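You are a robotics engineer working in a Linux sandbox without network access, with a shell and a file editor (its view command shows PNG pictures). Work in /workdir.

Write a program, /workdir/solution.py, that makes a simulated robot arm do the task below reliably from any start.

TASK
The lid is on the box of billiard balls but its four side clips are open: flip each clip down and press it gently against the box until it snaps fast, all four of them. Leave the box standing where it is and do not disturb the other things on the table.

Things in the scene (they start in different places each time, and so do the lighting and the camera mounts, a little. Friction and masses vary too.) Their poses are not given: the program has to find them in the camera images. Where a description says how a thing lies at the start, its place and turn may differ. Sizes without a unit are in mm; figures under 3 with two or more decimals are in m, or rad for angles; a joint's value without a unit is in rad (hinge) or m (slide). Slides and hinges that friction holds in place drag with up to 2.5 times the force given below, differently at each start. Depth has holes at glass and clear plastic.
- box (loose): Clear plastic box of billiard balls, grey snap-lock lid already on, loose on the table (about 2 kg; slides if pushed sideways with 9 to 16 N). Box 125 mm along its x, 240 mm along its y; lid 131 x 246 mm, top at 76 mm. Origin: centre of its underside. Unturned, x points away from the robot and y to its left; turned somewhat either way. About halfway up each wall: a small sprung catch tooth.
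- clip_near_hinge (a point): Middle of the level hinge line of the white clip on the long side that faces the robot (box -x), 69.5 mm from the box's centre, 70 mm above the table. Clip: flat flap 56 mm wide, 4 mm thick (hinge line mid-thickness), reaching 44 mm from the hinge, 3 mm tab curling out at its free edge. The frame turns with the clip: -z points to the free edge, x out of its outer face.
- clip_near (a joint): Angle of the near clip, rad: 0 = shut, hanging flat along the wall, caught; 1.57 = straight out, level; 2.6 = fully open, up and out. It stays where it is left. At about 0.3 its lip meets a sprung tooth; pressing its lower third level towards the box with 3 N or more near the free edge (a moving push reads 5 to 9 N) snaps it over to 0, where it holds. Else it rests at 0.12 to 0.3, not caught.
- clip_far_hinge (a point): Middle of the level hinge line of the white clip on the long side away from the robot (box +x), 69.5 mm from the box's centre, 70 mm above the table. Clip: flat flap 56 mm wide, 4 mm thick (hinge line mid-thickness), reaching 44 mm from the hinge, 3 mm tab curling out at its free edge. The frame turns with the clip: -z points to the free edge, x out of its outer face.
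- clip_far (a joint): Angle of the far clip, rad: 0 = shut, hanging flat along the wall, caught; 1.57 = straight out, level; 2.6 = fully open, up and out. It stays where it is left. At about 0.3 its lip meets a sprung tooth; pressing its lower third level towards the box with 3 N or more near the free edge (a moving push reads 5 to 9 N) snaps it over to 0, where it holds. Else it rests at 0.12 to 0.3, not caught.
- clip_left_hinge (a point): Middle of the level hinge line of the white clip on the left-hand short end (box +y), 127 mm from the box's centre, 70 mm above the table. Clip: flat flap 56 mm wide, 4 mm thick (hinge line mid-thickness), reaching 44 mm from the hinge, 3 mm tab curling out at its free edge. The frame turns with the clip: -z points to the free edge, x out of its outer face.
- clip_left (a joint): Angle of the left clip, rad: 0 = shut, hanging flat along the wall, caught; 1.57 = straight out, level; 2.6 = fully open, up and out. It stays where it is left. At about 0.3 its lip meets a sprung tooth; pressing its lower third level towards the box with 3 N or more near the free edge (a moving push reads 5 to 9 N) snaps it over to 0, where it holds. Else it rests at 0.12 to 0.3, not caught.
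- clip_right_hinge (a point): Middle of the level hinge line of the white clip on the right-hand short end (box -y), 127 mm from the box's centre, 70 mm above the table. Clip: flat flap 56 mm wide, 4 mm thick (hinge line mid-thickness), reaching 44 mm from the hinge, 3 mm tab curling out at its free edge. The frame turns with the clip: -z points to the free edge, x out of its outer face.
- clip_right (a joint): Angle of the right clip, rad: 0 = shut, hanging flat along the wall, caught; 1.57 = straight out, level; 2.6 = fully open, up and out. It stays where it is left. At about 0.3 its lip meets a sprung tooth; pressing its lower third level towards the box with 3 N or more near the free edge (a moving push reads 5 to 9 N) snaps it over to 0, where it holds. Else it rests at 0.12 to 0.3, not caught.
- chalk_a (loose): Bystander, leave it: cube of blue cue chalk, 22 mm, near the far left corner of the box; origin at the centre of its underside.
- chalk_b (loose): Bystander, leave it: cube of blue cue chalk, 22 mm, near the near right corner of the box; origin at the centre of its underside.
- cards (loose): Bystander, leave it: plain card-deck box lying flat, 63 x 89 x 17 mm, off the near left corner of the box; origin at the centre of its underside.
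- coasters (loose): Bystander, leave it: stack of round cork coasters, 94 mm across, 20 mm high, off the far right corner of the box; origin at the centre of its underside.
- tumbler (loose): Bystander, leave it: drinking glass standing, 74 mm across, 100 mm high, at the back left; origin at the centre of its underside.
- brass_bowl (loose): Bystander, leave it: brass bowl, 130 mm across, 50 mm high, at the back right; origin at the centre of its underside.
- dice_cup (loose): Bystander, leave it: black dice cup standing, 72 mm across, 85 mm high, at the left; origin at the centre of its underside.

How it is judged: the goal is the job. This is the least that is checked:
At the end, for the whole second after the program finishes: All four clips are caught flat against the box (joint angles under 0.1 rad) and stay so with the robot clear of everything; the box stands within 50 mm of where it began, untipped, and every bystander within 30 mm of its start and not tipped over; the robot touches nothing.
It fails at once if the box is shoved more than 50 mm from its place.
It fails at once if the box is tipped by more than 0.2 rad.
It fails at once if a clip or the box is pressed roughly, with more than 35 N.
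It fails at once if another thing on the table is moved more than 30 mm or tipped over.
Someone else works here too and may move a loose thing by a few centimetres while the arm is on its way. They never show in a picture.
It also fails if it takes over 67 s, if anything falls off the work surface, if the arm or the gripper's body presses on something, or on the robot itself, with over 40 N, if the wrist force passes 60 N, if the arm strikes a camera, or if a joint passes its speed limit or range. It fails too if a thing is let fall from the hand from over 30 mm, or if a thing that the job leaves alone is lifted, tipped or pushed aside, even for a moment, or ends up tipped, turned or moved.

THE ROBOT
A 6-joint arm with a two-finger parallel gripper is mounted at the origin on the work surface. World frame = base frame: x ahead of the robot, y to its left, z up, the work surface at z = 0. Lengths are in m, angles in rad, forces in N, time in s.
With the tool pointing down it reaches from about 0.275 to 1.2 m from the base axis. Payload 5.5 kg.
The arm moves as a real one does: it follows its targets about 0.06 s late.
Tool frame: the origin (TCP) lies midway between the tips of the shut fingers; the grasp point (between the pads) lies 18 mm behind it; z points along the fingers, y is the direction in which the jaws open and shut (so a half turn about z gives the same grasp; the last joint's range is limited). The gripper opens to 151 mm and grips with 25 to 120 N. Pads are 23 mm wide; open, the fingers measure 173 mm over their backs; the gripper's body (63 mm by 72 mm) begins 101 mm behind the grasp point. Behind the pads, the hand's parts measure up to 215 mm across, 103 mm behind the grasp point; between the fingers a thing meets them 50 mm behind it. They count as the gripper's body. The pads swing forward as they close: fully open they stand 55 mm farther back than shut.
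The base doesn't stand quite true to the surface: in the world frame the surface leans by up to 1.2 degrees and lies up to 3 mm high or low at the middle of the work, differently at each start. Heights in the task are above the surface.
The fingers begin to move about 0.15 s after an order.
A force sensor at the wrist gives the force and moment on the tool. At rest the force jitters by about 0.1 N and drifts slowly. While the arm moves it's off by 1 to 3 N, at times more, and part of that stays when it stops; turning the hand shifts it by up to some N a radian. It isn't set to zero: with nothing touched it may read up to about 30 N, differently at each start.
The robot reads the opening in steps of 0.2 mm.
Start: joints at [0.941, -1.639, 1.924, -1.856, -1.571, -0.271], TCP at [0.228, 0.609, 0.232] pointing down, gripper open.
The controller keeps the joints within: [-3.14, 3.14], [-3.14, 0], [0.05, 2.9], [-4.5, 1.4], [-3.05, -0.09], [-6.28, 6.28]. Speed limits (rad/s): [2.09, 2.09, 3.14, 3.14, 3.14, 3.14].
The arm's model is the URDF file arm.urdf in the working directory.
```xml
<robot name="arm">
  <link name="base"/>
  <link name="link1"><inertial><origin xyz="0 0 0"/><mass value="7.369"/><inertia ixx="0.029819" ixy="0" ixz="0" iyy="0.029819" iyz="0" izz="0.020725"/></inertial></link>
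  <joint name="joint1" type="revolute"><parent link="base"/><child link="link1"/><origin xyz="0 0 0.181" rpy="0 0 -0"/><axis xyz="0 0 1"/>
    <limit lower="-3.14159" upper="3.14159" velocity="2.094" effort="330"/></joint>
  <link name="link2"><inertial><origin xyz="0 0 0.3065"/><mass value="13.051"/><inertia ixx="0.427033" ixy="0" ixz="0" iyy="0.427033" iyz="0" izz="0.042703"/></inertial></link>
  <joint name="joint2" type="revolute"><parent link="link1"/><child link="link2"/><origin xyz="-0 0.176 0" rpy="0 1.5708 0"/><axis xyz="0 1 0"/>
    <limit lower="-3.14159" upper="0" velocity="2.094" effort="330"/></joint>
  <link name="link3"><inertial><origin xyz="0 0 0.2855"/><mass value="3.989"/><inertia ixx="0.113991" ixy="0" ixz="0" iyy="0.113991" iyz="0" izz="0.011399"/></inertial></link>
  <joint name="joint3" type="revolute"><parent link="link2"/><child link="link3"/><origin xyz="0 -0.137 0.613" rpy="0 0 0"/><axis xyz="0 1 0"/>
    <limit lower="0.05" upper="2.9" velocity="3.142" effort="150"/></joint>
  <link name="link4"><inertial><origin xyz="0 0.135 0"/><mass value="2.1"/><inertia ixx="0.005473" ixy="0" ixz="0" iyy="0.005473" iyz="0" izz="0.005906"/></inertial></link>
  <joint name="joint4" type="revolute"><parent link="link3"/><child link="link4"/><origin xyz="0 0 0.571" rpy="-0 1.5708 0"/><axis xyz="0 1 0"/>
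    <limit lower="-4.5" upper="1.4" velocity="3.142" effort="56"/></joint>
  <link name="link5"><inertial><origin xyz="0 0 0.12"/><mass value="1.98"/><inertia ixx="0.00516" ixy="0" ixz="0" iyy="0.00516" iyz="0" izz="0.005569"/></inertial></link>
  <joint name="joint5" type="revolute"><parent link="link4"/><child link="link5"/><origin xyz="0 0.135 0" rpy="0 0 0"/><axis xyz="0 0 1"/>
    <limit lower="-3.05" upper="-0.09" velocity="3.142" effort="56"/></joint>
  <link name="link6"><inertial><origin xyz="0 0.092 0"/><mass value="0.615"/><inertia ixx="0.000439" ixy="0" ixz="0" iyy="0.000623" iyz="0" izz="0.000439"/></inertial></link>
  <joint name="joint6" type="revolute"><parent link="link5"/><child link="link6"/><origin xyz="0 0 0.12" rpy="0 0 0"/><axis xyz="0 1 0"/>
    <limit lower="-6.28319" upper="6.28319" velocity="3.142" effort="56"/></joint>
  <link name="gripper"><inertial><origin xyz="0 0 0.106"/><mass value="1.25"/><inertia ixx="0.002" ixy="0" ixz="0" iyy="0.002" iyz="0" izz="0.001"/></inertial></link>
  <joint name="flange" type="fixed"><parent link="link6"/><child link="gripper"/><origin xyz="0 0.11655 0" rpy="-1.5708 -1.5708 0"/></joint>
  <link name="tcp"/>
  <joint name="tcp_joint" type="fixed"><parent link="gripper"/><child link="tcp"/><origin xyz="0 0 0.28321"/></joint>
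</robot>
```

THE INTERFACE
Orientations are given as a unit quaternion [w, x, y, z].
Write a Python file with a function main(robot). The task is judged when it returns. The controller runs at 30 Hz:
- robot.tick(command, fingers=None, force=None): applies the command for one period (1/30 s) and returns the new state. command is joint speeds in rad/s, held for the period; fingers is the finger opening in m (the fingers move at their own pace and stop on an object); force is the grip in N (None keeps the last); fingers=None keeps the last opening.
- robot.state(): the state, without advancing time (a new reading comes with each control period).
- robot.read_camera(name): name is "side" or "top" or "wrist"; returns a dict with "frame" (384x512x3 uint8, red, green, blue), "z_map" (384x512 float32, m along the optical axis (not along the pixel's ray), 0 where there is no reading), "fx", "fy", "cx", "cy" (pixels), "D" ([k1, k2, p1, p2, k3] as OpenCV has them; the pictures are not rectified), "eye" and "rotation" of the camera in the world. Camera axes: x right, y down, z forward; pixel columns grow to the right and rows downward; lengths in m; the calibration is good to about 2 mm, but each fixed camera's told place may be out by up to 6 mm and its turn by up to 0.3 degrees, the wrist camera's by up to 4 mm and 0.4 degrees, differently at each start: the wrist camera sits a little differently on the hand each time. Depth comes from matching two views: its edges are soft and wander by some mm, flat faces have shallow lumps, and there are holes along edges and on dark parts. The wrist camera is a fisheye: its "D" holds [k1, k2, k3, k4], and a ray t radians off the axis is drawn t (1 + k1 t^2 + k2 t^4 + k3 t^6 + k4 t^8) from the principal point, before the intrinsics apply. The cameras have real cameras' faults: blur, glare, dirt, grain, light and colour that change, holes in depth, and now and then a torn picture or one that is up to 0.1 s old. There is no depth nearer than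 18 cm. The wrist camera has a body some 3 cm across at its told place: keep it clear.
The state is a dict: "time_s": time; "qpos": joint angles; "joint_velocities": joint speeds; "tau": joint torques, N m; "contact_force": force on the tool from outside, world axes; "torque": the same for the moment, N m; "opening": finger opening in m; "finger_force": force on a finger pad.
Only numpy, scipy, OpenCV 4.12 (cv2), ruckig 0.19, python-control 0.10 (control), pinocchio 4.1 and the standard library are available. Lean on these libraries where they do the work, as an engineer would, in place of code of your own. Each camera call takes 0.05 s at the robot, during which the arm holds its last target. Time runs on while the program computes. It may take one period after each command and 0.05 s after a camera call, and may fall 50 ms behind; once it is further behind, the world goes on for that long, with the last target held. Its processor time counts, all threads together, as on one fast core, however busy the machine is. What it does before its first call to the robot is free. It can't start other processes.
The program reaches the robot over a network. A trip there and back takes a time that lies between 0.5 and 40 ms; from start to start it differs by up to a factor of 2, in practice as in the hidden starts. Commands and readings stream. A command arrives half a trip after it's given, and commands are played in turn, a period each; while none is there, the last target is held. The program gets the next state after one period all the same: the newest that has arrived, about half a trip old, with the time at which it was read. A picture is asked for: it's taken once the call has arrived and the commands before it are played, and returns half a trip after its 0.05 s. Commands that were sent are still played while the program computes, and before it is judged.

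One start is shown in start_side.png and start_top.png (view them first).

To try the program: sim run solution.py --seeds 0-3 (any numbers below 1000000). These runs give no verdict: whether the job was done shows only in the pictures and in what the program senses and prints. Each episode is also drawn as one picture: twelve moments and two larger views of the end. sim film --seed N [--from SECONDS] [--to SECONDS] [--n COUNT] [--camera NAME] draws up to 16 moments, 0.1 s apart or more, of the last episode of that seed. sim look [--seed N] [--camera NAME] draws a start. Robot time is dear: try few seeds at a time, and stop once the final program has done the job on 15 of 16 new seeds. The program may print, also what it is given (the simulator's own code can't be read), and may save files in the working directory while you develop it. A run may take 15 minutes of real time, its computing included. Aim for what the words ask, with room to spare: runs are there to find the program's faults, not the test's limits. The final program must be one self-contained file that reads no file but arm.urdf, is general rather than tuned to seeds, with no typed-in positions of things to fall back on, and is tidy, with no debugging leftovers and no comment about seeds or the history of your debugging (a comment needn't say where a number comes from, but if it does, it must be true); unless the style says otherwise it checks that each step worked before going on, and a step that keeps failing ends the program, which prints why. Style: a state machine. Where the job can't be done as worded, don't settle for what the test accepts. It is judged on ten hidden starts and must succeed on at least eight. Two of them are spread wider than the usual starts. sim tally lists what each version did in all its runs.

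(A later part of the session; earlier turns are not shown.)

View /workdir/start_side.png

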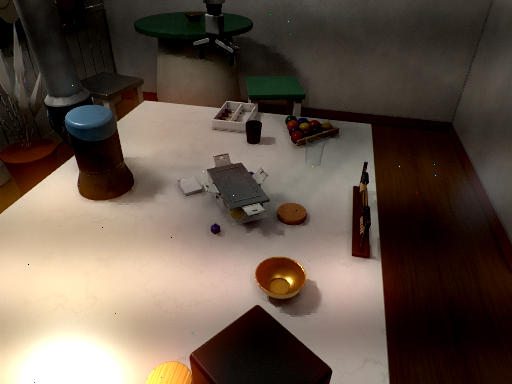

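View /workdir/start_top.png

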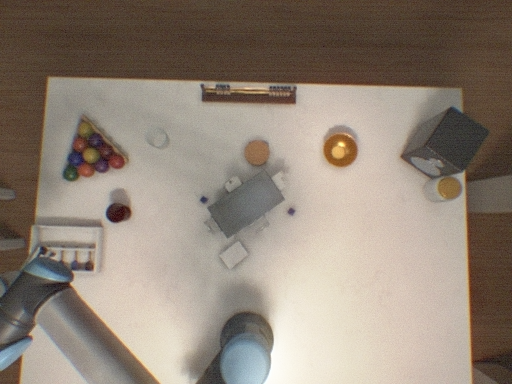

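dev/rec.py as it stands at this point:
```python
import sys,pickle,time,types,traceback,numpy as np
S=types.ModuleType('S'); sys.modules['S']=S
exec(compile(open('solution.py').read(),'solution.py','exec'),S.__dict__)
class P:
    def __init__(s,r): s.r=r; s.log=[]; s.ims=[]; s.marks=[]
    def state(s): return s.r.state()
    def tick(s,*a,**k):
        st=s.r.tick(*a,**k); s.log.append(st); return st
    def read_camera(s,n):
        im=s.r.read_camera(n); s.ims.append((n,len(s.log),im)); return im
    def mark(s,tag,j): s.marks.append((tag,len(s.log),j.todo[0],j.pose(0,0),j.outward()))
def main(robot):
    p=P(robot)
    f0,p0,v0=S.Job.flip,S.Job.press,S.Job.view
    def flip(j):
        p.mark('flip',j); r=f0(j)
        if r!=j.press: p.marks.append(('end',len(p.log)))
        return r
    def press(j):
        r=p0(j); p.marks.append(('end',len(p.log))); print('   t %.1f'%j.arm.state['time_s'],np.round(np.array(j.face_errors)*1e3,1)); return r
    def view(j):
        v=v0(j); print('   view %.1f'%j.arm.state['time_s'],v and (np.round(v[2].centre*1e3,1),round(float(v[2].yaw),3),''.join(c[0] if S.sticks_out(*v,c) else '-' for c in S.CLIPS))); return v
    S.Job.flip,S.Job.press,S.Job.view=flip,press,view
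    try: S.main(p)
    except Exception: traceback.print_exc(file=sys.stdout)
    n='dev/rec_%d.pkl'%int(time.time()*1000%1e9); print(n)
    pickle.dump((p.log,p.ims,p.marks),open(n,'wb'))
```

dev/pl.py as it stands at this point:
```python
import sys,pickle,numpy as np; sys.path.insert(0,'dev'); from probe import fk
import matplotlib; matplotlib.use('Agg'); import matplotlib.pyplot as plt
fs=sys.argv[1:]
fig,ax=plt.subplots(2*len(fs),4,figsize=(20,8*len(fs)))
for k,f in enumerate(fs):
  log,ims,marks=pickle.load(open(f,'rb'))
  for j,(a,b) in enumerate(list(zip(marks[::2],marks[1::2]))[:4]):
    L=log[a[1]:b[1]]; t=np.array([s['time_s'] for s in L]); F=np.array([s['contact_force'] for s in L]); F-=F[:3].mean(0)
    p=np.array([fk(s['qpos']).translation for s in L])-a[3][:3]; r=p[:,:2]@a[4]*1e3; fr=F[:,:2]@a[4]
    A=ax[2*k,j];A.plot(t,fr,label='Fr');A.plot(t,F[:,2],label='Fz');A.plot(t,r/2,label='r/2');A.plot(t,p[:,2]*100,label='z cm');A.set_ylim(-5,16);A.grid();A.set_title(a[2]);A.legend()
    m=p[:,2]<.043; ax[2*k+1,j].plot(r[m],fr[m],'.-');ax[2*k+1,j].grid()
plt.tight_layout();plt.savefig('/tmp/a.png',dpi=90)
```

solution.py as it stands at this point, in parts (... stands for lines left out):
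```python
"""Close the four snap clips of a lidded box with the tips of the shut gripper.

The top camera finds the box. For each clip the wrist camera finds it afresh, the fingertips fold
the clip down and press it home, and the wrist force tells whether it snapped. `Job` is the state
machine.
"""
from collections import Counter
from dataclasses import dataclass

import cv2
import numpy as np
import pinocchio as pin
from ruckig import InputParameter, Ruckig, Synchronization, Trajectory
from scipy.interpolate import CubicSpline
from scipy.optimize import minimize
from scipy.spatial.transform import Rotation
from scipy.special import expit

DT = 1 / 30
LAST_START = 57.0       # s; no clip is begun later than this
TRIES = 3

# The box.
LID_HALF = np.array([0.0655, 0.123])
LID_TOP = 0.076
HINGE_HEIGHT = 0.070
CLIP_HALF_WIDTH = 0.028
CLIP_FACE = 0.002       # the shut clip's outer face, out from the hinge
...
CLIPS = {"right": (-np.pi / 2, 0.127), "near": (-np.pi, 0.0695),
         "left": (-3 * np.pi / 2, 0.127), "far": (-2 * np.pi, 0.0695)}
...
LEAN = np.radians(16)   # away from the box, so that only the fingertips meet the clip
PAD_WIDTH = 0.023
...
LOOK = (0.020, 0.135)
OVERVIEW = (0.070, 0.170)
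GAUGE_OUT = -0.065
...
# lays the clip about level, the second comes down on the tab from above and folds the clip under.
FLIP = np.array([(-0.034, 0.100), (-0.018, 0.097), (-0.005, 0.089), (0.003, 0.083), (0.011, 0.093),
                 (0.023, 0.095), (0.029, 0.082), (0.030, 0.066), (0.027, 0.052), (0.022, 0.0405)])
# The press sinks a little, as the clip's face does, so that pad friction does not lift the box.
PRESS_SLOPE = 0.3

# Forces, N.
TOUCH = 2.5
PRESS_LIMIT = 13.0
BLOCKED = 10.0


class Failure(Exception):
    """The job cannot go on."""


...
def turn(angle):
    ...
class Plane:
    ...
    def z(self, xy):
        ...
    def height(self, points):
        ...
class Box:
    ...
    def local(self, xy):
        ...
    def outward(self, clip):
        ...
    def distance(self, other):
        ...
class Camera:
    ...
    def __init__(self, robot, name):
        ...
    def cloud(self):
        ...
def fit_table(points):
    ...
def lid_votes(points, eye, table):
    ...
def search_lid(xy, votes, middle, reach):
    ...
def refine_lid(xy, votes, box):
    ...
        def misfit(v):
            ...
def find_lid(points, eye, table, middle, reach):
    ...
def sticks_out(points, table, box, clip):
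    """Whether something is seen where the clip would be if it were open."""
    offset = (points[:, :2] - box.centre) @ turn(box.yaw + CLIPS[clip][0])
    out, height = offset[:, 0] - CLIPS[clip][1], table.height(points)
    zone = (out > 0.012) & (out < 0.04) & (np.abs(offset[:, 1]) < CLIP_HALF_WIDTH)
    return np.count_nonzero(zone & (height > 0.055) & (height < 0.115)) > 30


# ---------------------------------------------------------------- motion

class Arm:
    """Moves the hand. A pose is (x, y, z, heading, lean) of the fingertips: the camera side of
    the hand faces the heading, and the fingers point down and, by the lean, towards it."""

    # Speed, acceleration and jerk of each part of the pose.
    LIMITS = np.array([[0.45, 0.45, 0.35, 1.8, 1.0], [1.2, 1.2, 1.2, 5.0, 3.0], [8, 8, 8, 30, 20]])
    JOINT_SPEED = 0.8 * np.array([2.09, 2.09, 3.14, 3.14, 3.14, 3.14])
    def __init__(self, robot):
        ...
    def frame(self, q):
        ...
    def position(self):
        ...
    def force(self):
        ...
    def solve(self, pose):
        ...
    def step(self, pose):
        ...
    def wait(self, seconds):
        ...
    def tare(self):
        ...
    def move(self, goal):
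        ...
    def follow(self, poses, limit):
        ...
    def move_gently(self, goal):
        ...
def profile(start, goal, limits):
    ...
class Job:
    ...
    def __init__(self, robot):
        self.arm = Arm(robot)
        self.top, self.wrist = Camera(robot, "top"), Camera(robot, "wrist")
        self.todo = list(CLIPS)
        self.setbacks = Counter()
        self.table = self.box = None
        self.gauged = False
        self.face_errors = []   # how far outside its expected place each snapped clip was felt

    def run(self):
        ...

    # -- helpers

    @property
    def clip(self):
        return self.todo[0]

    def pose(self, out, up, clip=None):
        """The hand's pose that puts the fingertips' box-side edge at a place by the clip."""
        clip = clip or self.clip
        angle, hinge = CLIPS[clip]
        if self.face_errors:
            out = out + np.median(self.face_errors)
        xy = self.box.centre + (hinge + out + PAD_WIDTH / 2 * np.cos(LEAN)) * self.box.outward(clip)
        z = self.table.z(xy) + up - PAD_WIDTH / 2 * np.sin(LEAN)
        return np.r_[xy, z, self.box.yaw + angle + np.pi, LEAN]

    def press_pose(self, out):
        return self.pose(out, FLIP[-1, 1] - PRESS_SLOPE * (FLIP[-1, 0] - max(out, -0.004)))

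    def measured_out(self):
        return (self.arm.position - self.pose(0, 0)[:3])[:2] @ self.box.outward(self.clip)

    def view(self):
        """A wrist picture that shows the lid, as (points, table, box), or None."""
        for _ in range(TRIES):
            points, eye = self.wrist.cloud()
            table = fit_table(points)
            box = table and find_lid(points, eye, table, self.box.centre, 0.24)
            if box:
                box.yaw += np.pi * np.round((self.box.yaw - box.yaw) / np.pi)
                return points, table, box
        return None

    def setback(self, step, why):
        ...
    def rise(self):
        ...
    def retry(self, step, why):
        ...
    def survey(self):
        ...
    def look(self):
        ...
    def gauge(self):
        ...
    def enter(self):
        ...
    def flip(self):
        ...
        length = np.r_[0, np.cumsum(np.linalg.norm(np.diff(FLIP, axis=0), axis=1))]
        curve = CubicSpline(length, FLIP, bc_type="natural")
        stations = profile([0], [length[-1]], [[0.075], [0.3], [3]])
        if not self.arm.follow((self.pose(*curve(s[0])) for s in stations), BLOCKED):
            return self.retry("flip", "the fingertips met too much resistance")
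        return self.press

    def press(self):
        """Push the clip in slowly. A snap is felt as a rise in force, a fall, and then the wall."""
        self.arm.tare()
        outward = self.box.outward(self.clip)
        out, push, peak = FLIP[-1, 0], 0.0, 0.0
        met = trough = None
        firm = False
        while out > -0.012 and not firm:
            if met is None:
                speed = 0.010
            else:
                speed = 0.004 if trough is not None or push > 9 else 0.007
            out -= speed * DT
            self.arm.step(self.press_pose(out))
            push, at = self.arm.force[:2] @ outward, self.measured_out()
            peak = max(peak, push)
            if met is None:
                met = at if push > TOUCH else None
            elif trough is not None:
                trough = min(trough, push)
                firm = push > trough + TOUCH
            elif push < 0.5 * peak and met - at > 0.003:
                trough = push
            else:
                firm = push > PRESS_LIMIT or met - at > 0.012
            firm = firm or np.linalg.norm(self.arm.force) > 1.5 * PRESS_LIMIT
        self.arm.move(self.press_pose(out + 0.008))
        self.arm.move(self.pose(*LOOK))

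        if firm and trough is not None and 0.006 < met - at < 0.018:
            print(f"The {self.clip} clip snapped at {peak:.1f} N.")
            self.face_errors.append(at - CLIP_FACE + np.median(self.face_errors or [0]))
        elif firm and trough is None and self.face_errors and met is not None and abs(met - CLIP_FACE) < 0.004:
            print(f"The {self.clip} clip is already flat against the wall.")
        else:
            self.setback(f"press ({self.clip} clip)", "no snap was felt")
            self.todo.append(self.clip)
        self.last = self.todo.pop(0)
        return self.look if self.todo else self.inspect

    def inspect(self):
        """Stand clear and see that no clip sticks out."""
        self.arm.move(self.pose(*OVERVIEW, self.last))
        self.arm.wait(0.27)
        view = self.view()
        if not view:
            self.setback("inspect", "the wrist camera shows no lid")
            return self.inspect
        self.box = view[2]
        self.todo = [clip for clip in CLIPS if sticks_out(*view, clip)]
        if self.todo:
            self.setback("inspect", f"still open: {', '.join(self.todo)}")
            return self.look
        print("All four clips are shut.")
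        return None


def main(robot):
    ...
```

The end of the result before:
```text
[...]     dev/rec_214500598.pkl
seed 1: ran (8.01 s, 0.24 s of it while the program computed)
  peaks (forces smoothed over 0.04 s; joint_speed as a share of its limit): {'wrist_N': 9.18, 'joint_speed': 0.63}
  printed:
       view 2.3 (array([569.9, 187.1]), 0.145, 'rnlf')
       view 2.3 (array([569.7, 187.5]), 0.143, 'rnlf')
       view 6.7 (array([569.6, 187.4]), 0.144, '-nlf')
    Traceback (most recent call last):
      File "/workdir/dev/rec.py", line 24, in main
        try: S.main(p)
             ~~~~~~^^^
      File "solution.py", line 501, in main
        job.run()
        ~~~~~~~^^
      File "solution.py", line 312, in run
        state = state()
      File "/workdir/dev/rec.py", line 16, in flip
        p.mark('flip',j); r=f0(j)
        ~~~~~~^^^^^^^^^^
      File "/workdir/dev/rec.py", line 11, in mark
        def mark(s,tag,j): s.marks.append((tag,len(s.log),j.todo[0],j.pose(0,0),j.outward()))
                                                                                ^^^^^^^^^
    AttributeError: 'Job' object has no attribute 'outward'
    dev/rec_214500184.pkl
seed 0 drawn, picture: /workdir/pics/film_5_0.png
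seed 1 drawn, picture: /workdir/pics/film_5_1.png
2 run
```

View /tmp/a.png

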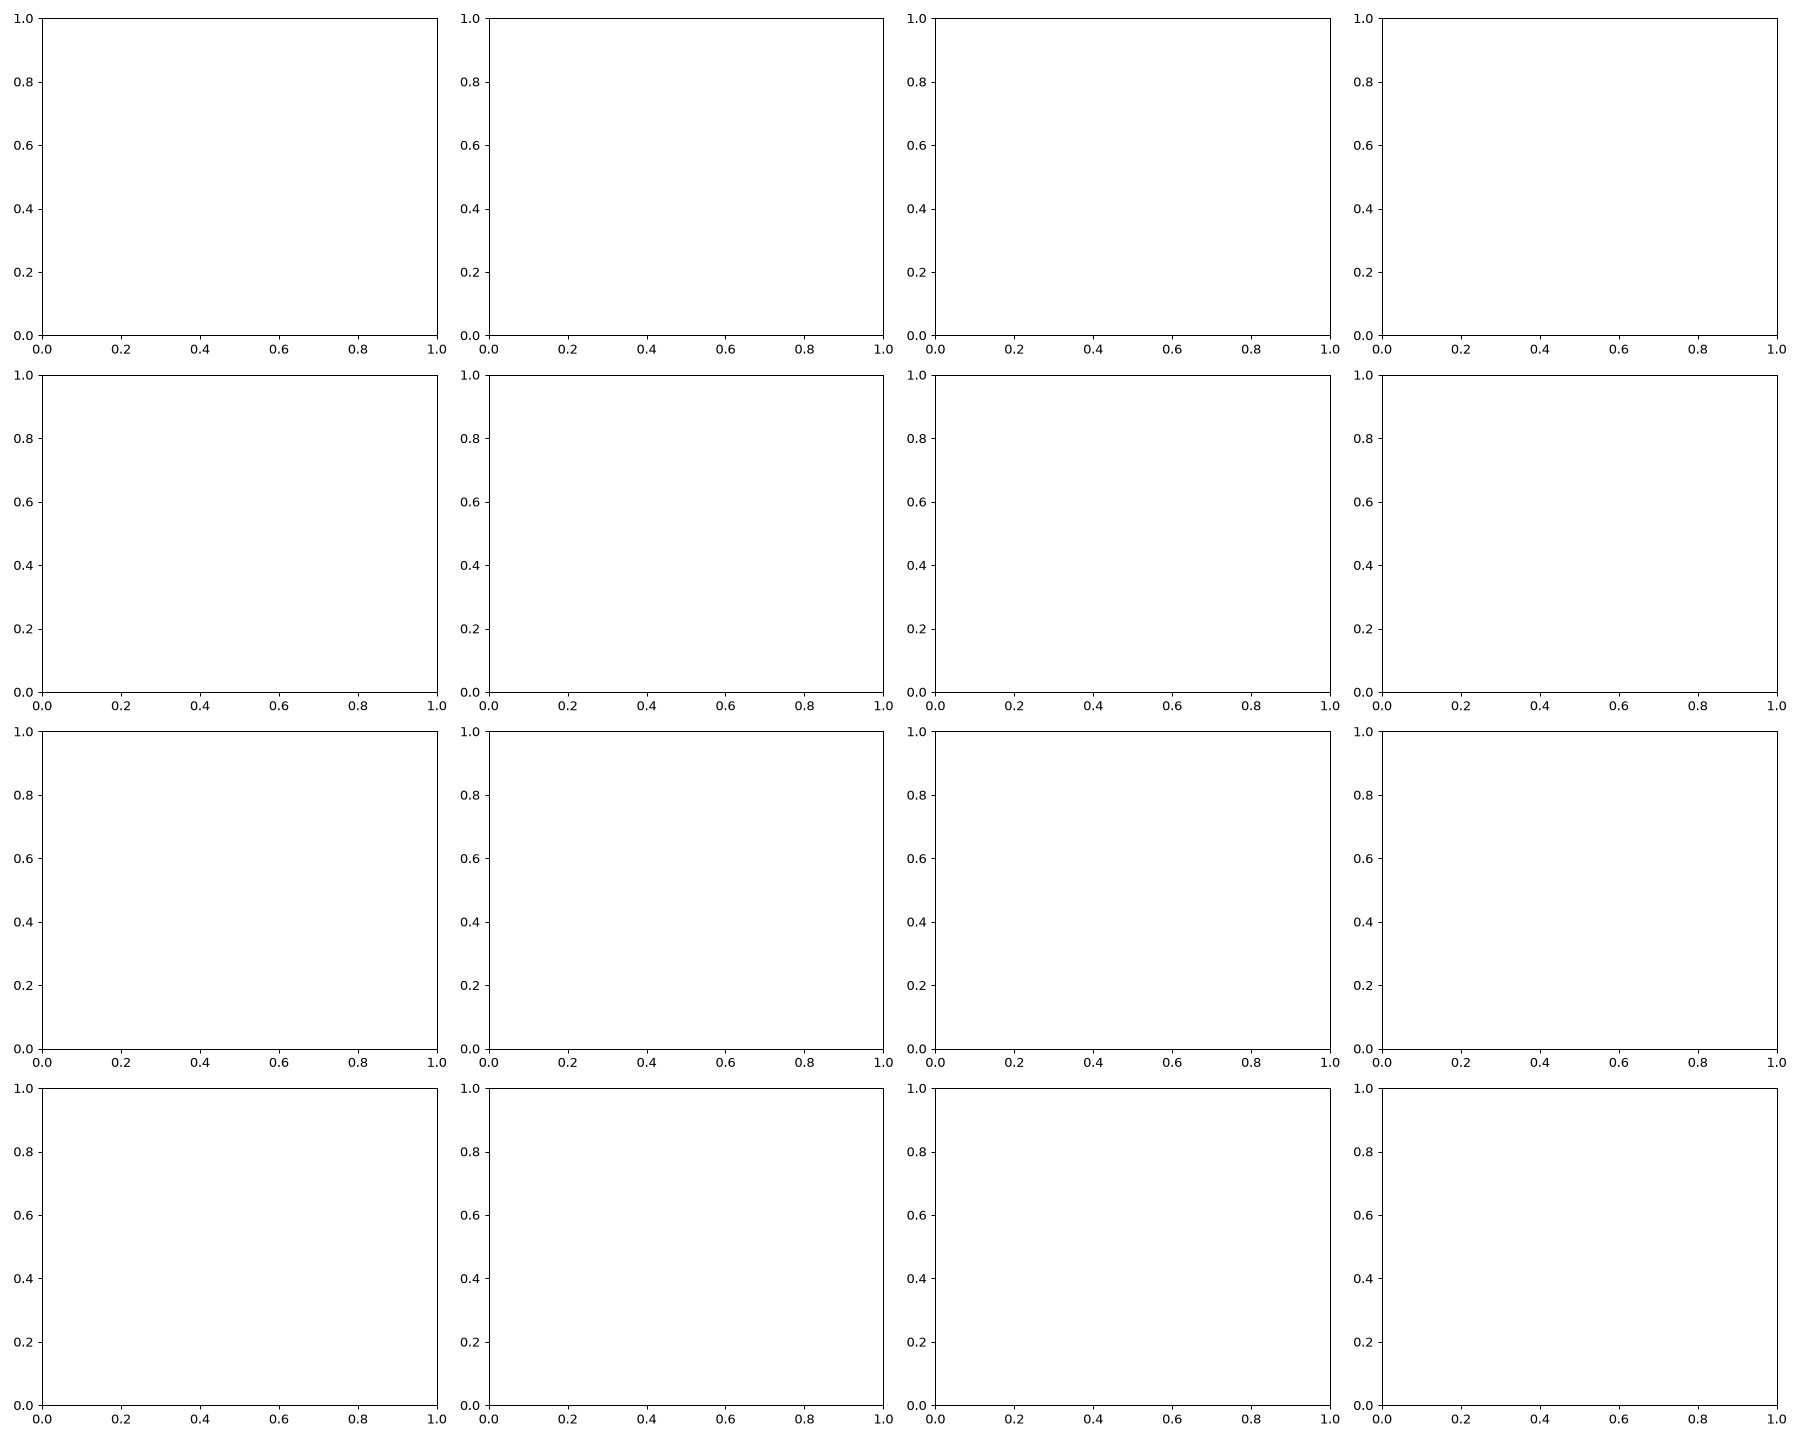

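```bash
cd /workdir; sed -i 's/j.outward()/j.box.outward(j.clip)/' dev/rec.py; sim run dev/rec.py --seeds 0-1; python dev/pl.py $(ls -t dev/rec_*.pkl | head -2)
```

View /tmp/a.png

```text
seed 0: ran (47.08 s, 0.49 s of it while the program computed)
  peaks (forces smoothed over 0.04 s; joint_speed as a share of its limit): {'wrist_N': 7.25, 'joint_speed': 0.67}
  printed:
       view 3.1 (array([ 551.6, -163.1]), 0.344, 'rnlf')
       view 3.1 (array([ 551.1, -162.2]), 0.348, 'rnlf')
       view 8.2 (array([ 551.1, -162.9]), 0.344, '-nlf')
    The right clip snapped at 7.1 N.
       t 15.1 [-3.8]
       view 16.8 (array([ 546.4, -159.2]), 0.346, '-nlf')
       view 16.8 (array([ 546.3, -158.9]), 0.343, '--lf')
       view 18.5 (array([ 547.5, -159.7]), 0.342, '--lf')
    The near clip snapped at 7.1 N.
       t 24.9 [-3.8 -3.8]
       view 27.1 (array([ 548.4, -156.5]), 0.345, '--lf')
       view 27.1 (array([ 548.4, -156.6]), 0.344, '--lf')
       view 28.8 (array([ 549.3, -155.8]), 0.342, '---f')
    The left clip snapped at 6.1 N.
       t 35.1 [-3.8 -3.8 -2.9]
       view 36.8 (array([ 553. , -158.4]), 0.345, '---f')
       view 36.8 (array([ 553. , -158.3]), 0.344, '---f')
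       view 38.5 (array([ 552.7, -158.6]), 0.344, '----')
    The far clip snapped at 7.1 N.
       t 44.8 [-3.8 -3.8 -2.9 -3.2]
       view 45.6 (array([ 554.4, -157.9]), 0.34, '----')
    All four clips are shut.
    dev/rec_214560442.pkl
seed 1: ran (44.84 s, 0.49 s of it while the program computed)
  peaks (forces smoothed over 0.04 s; joint_speed as a share of its limit): {'wrist_N': 9.22, 'joint_speed': 0.78}
  printed:
       view 2.3 (array([569.9, 187.1]), 0.145, 'rnlf')
       view 2.3 (array([569.7, 186.9]), 0.147, 'rnlf')
       view 6.7 (array([569.6, 187.6]), 0.142, '-nlf')
    The right clip snapped at 6.8 N.
       t 13.3 [-2.7]
       view 15.0 (array([569.1, 193.8]), 0.143, '-nlf')
       view 15.0 (array([569.4, 193.8]), 0.14, '-nlf')
       view 16.8 (array([570. , 193.2]), 0.142, '--lf')
    The near clip snapped at 5.4 N.
       t 23.0 [-2.7 -2.3]
       view 24.7 (array([575.3, 191.6]), 0.146, '--lf')
       view 24.7 (array([575.3, 192. ]), 0.143, '--lf')
       view 26.5 (array([575.4, 192.3]), 0.142, '---f')
    The left clip snapped at 6.8 N.
       t 32.7 [-2.7 -2.3 -1.5]
       view 34.3 (array([575.5, 186.9]), 0.143, '---f')
       view 34.3 (array([575.5, 187. ]), 0.14, '---f')
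       view 36.1 (array([575.2, 186.8]), 0.139, '----')
    The far clip snapped at 6.9 N.
       t 42.6 [-2.7 -2.3 -1.5 -3.1]
       view 43.4 (array([576.1, 186.8]), 0.145, '----')
    All four clips are shut.
    dev/rec_214559948.pkl
seed 0 drawn, picture: /workdir/pics/film_7_0.png
seed 1 drawn, picture: /workdir/pics/film_7_1.png
2 run
```

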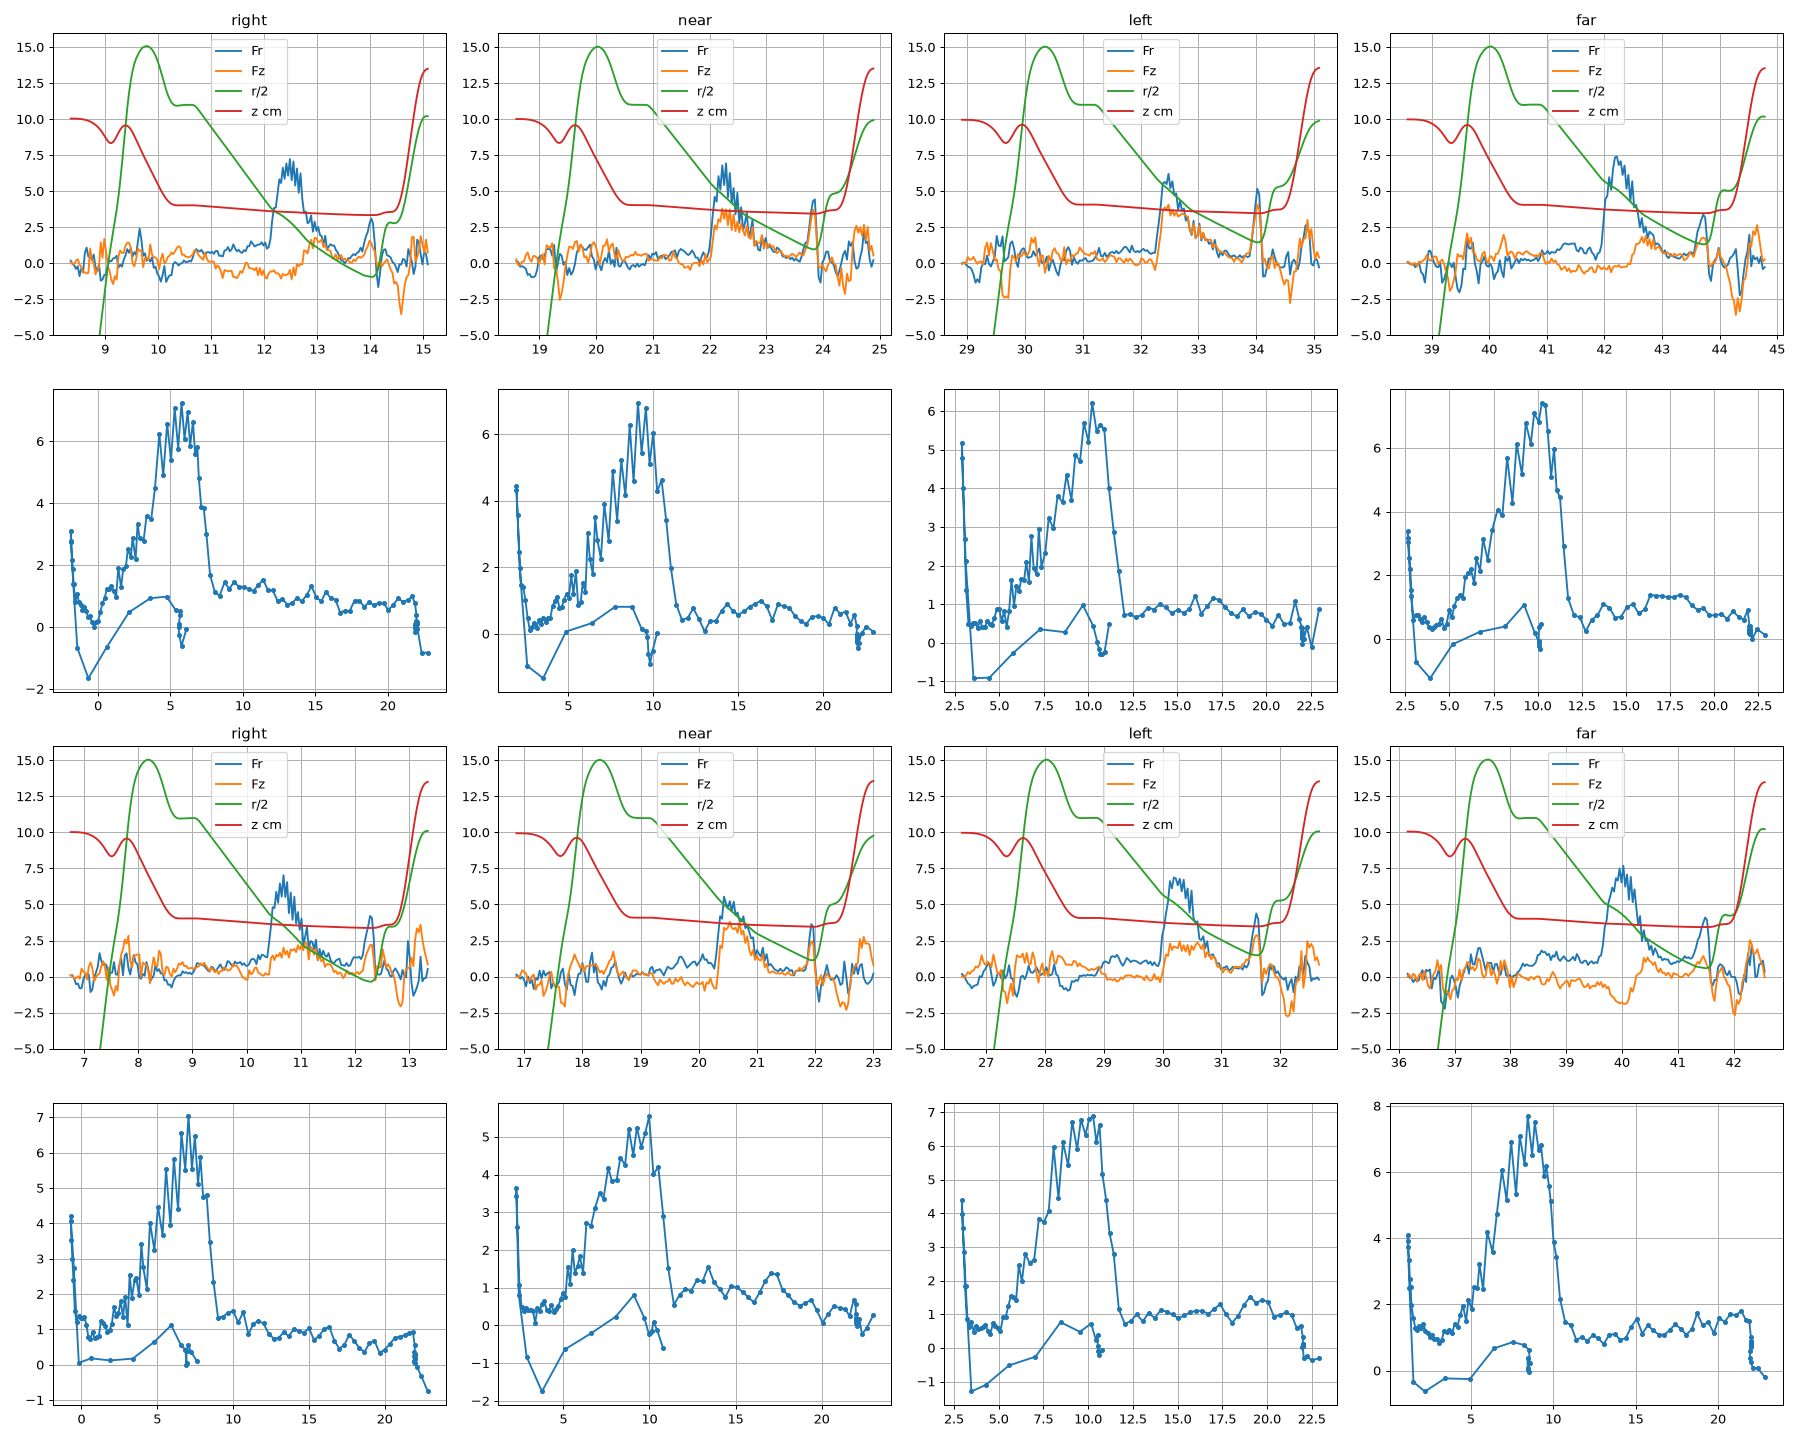

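```bash
cd /workdir; python - <<'E'
s=open('solution.py').read()
a=s.index('    def press(self):'); b=s.index('    def inspect(self):')
s=s[:a]+'''    def press(self):
        """Push the clip home. One that does not snap is tried again after the others."""
        peak, snap_travel, face = self.push_in()
        self.arm.move(self.press_pose(face + 0.008))
        self.arm.move(self.pose(*LOOK))
        error = face - CLIP_FACE
        in_place = abs(error) < (0.004 if self.face_errors else 0.010)
        if snap_travel is not None and snap_travel > 0.004 and in_place:
            print(f"The {self.clip} clip snapped at {peak:.1f} N.")
            self.face_errors.append(self.face_error + error)
        elif self.face_errors and peak > SNAP and in_place:
            print(f"The {self.clip} clip is flat against the wall.")
        else:
            self.setback(f"press ({self.clip} clip)", "no snap was felt")
            self.todo.append(self.clip)
        self.last = self.todo.pop(0)
        return self.look if self.todo else self.inspect

'''+s[b:]
s=s.replace('''    def view(self):
''','''    def push_in(self):
        """Push slowly towards the wall. A snap is felt as a rise in force, a fall, and then the wall.

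        Returns the peak force, the travel from the peak to the wall (None without a snap), and how
        far out from the hinge the push ended."""
        self.arm.tare()
        outward = self.box.outward(self.clip)
        recent = deque([0.0] * 2, maxlen=2)
        out, speed, peak = FLIP[-1, 0], 0.010, 0.0
        met_at = peak_at = trough = None
        while True:
            out -= speed * DT
            self.arm.step(self.press_pose(out))
            recent.append(self.arm.force[:2] @ outward)
            push, at = np.mean(recent), self.measured_out()
            if out < -0.012 or np.linalg.norm(self.arm.force) > PRESS_LIMIT:
                return max(peak, push), None, at
            if trough is not None:
                trough = min(trough, push)
                if push > trough + TOUCH:
                    return peak, peak_at - at, at
                continue
            if push > peak:
                peak, peak_at = push, at
            if peak < SNAP:
                continue
            met_at = at if met_at is None else met_at
            if push < 0.5 * peak:
                trough = push
            elif met_at - at > 0.010:       # the box is sliding
                return peak, None, at
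            speed = 0.007 if trough is None and push < 8 else 0.004

    def view(self):
''')
s=s.replace('from collections import Counter','from collections import Counter, deque')
s=s.replace('''        if self.face_errors:
            out = out + np.median(self.face_errors)
        xy = self.box.centre + (hinge + out + PAD_WIDTH / 2 * np.cos(LEAN)) * self.box.outward(clip)
''','''        reach = hinge + self.face_error + out + PAD_WIDTH / 2 * np.cos(LEAN)
        xy = self.box.centre + reach * self.box.outward(clip)
''')
s=s.replace('''    def pose(self, out, up, clip=None):''','''    @property
    def face_error(self):
        """The hand faces every clip alike, so the wrist camera's error carries over between them."""
        return np.median(self.face_errors) if self.face_errors else 0.0

    def pose(self, out, up, clip=None):''')
s=s.replace('self.table = self.box = None','self.table = self.box = self.last = None')
s=s.replace('''TOUCH = 2.5
PRESS_LIMIT = 13.0''','''TOUCH = 2.5
SNAP = 3.5              # the least that counts as the tooth
PRESS_LIMIT = 13.0''')
s=s.replace('LAST_START = 57.0','LAST_START = 55.0').replace('0.35, 1.8, 1.0]','0.35, 1.6, 1.0]').replace('JOINT_SPEED = 0.8 *','JOINT_SPEED = 0.85 *')
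open('solution.py','w').write(s)
r=open('dev/rec.py').read()
for name,bias in (('in',0.008),('out',-0.003)):
  open(f'dev/fault_{name}.py','w').write(r.replace('''    try: S.main(p)''',f'''    c0,s0,i0=S.Camera.cloud,S.Job.survey,S.Job.inspect
    def cloud(c):
        P_,e=c0(c)
        if c.name=='wrist':
            a=J[0].arm.pose[3]; d={bias}*np.array([np.cos(a),np.sin(a),0]); return P_+d,e+d
        return P_,e
    J=[]
    def survey(j):
        J.append(j); r=s0(j); j.box.centre=j.box.centre+np.array([.035,-.035])*np.sign({bias}); return r
    def inspect(j):
        if len(J)==1: J.append(0); j.todo=['far']; return j.look
        return i0(j)
    S.Camera.cloud,S.Job.survey,S.Job.inspect=cloud,survey,inspect
    try: S.main(p)'''))
E
sim run dev/fault_in.py --seeds 2-2; sim run dev/fault_out.py --seeds 4-4; sed -i 's/len(fs),4,figsize=(20/len(fs),5,figsize=(22/; s/\[:4\]):/[:5]):/' dev/pl.py; python dev/pl.py $(ls -t dev/rec_*.pkl | head -2)
```

View /tmp/a.png

View /workdir/pics/film_7_0.png

```text
seed 2: ran (55.13 s, 0.65 s of it while the program computed)
  peaks (forces smoothed over 0.04 s; joint_speed as a share of its limit): {'wrist_N': 13.18, 'joint_speed': 0.79}
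  printed:
       view 2.9 (array([588.1, -48.8]), 0.121, 'rnlf')
       view 2.9 (array([587.6, -49.7]), 0.118, 'rnlf')
    The box is 57 mm from where it was seen.
       view 3.9 (array([586.9, -47. ]), 0.126, 'rnlf')
       view 3.9 (array([587.2, -47.2]), 0.126, 'rnlf')
       view 9.5 (array([587.1, -46.6]), 0.129, '-nlf')
    The right clip snapped at 7.1 N.
       t 15.4 [4.2]
       view 17.1 (array([590.6, -52.2]), 0.127, '-nlf')
       view 17.1 (array([590.7, -52.5]), 0.127, '-nlf')
       view 18.9 (array([591. , -51.3]), 0.127, '--lf')
    The near clip snapped at 5.8 N.
       t 25.3 [4.2 3.8]
       view 27.1 (array([585.2, -56.1]), 0.132, '--lf')
       view 27.1 (array([585. , -56.1]), 0.127, '--lf')
       view 28.8 (array([585.2, -56.8]), 0.128, '---f')
    The left clip snapped at 6.1 N.
       t 35.1 [4.2 3.8 4.4]
       view 36.9 (array([581.4, -52. ]), 0.126, '---f')
       view 36.9 (array([581.4, -51.6]), 0.126, '---f')
       view 38.7 (array([580.6, -51.5]), 0.127, '----')
    The far clip snapped at 7.1 N.
       t 44.9 [4.2 3.8 4.4 4.9]
       view 45.3 (array([581.4, -52.5]), 0.128, '----')
       view 45.3 (array([581.3, -51.9]), 0.126, '----')
       view 47.0 (array([581. , -52.1]), 0.131, '----')
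    The far clip is flat against the wall.
       t 52.8 [4.2 3.8 4.4 4.9]
       view 53.7 (array([583.1, -51.2]), 0.125, '----')
    All four clips are shut.
    dev/rec_214659046.pkl
seed 2 drawn, picture: /workdir/pics/film_8_2.png
1 run
seed 4: ran (54.49 s, 0.59 s of it while the program computed)
  peaks (forces smoothed over 0.04 s; joint_speed as a share of its limit): {'wrist_N': 13.15, 'joint_speed': 0.81}
  printed:
       view 2.8 (array([514.7, -63.3]), 0.174, 'rnlf')
       view 2.8 (array([514.9, -63.3]), 0.17, 'rnlf')
    The box is 55 mm from where it was seen.
       view 3.8 (array([515.1, -62.6]), 0.173, 'rnlf')
       view 3.8 (array([515.6, -62.7]), 0.17, 'rnlf')
       view 7.7 (array([514.8, -62.9]), 0.172, '-nlf')
    The right clip snapped at 6.9 N.
       t 14.2 [-2.1]
       view 16.0 (array([511.8, -59.1]), 0.171, '-nlf')
       view 16.0 (array([512.2, -59.1]), 0.171, '-nlf')
       view 17.8 (array([513. , -59.6]), 0.174, '--lf')
    The near clip snapped at 5.9 N.
       t 24.2 [-2.1 -2.9]
       view 26.2 (array([515. , -57.6]), 0.173, '--lf')
       view 26.2 (array([515.3, -57.8]), 0.171, '--lf')
       view 27.9 (array([515.8, -58.2]), 0.173, '---f')
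    The left clip snapped at 5.8 N.
       t 34.3 [-2.1 -2.9 -2.9]
       view 36.1 (array([518.5, -61.8]), 0.168, '---f')
       view 36.1 (array([518.5, -61.6]), 0.169, '---f')
       view 37.8 (array([517.6, -60.6]), 0.17, '----')
    The far clip snapped at 6.8 N.
       t 44.2 [-2.1 -2.9 -2.9 -3.4]
       view 44.5 (array([518.3, -61.5]), 0.167, '----')
       view 44.5 (array([518.5, -62. ]), 0.168, '----')
       view 46.3 (array([517.4, -60.5]), 0.173, '----')
    The far clip is flat against the wall.
       t 52.2 [-2.1 -2.9 -2.9 -3.4]
       view 53.1 (array([519.4, -61.5]), 0.163, '----')
    All four clips are shut.
    dev/rec_214711432.pkl
seed 4 drawn, picture: /workdir/pics/film_9_4.png
1 run
```

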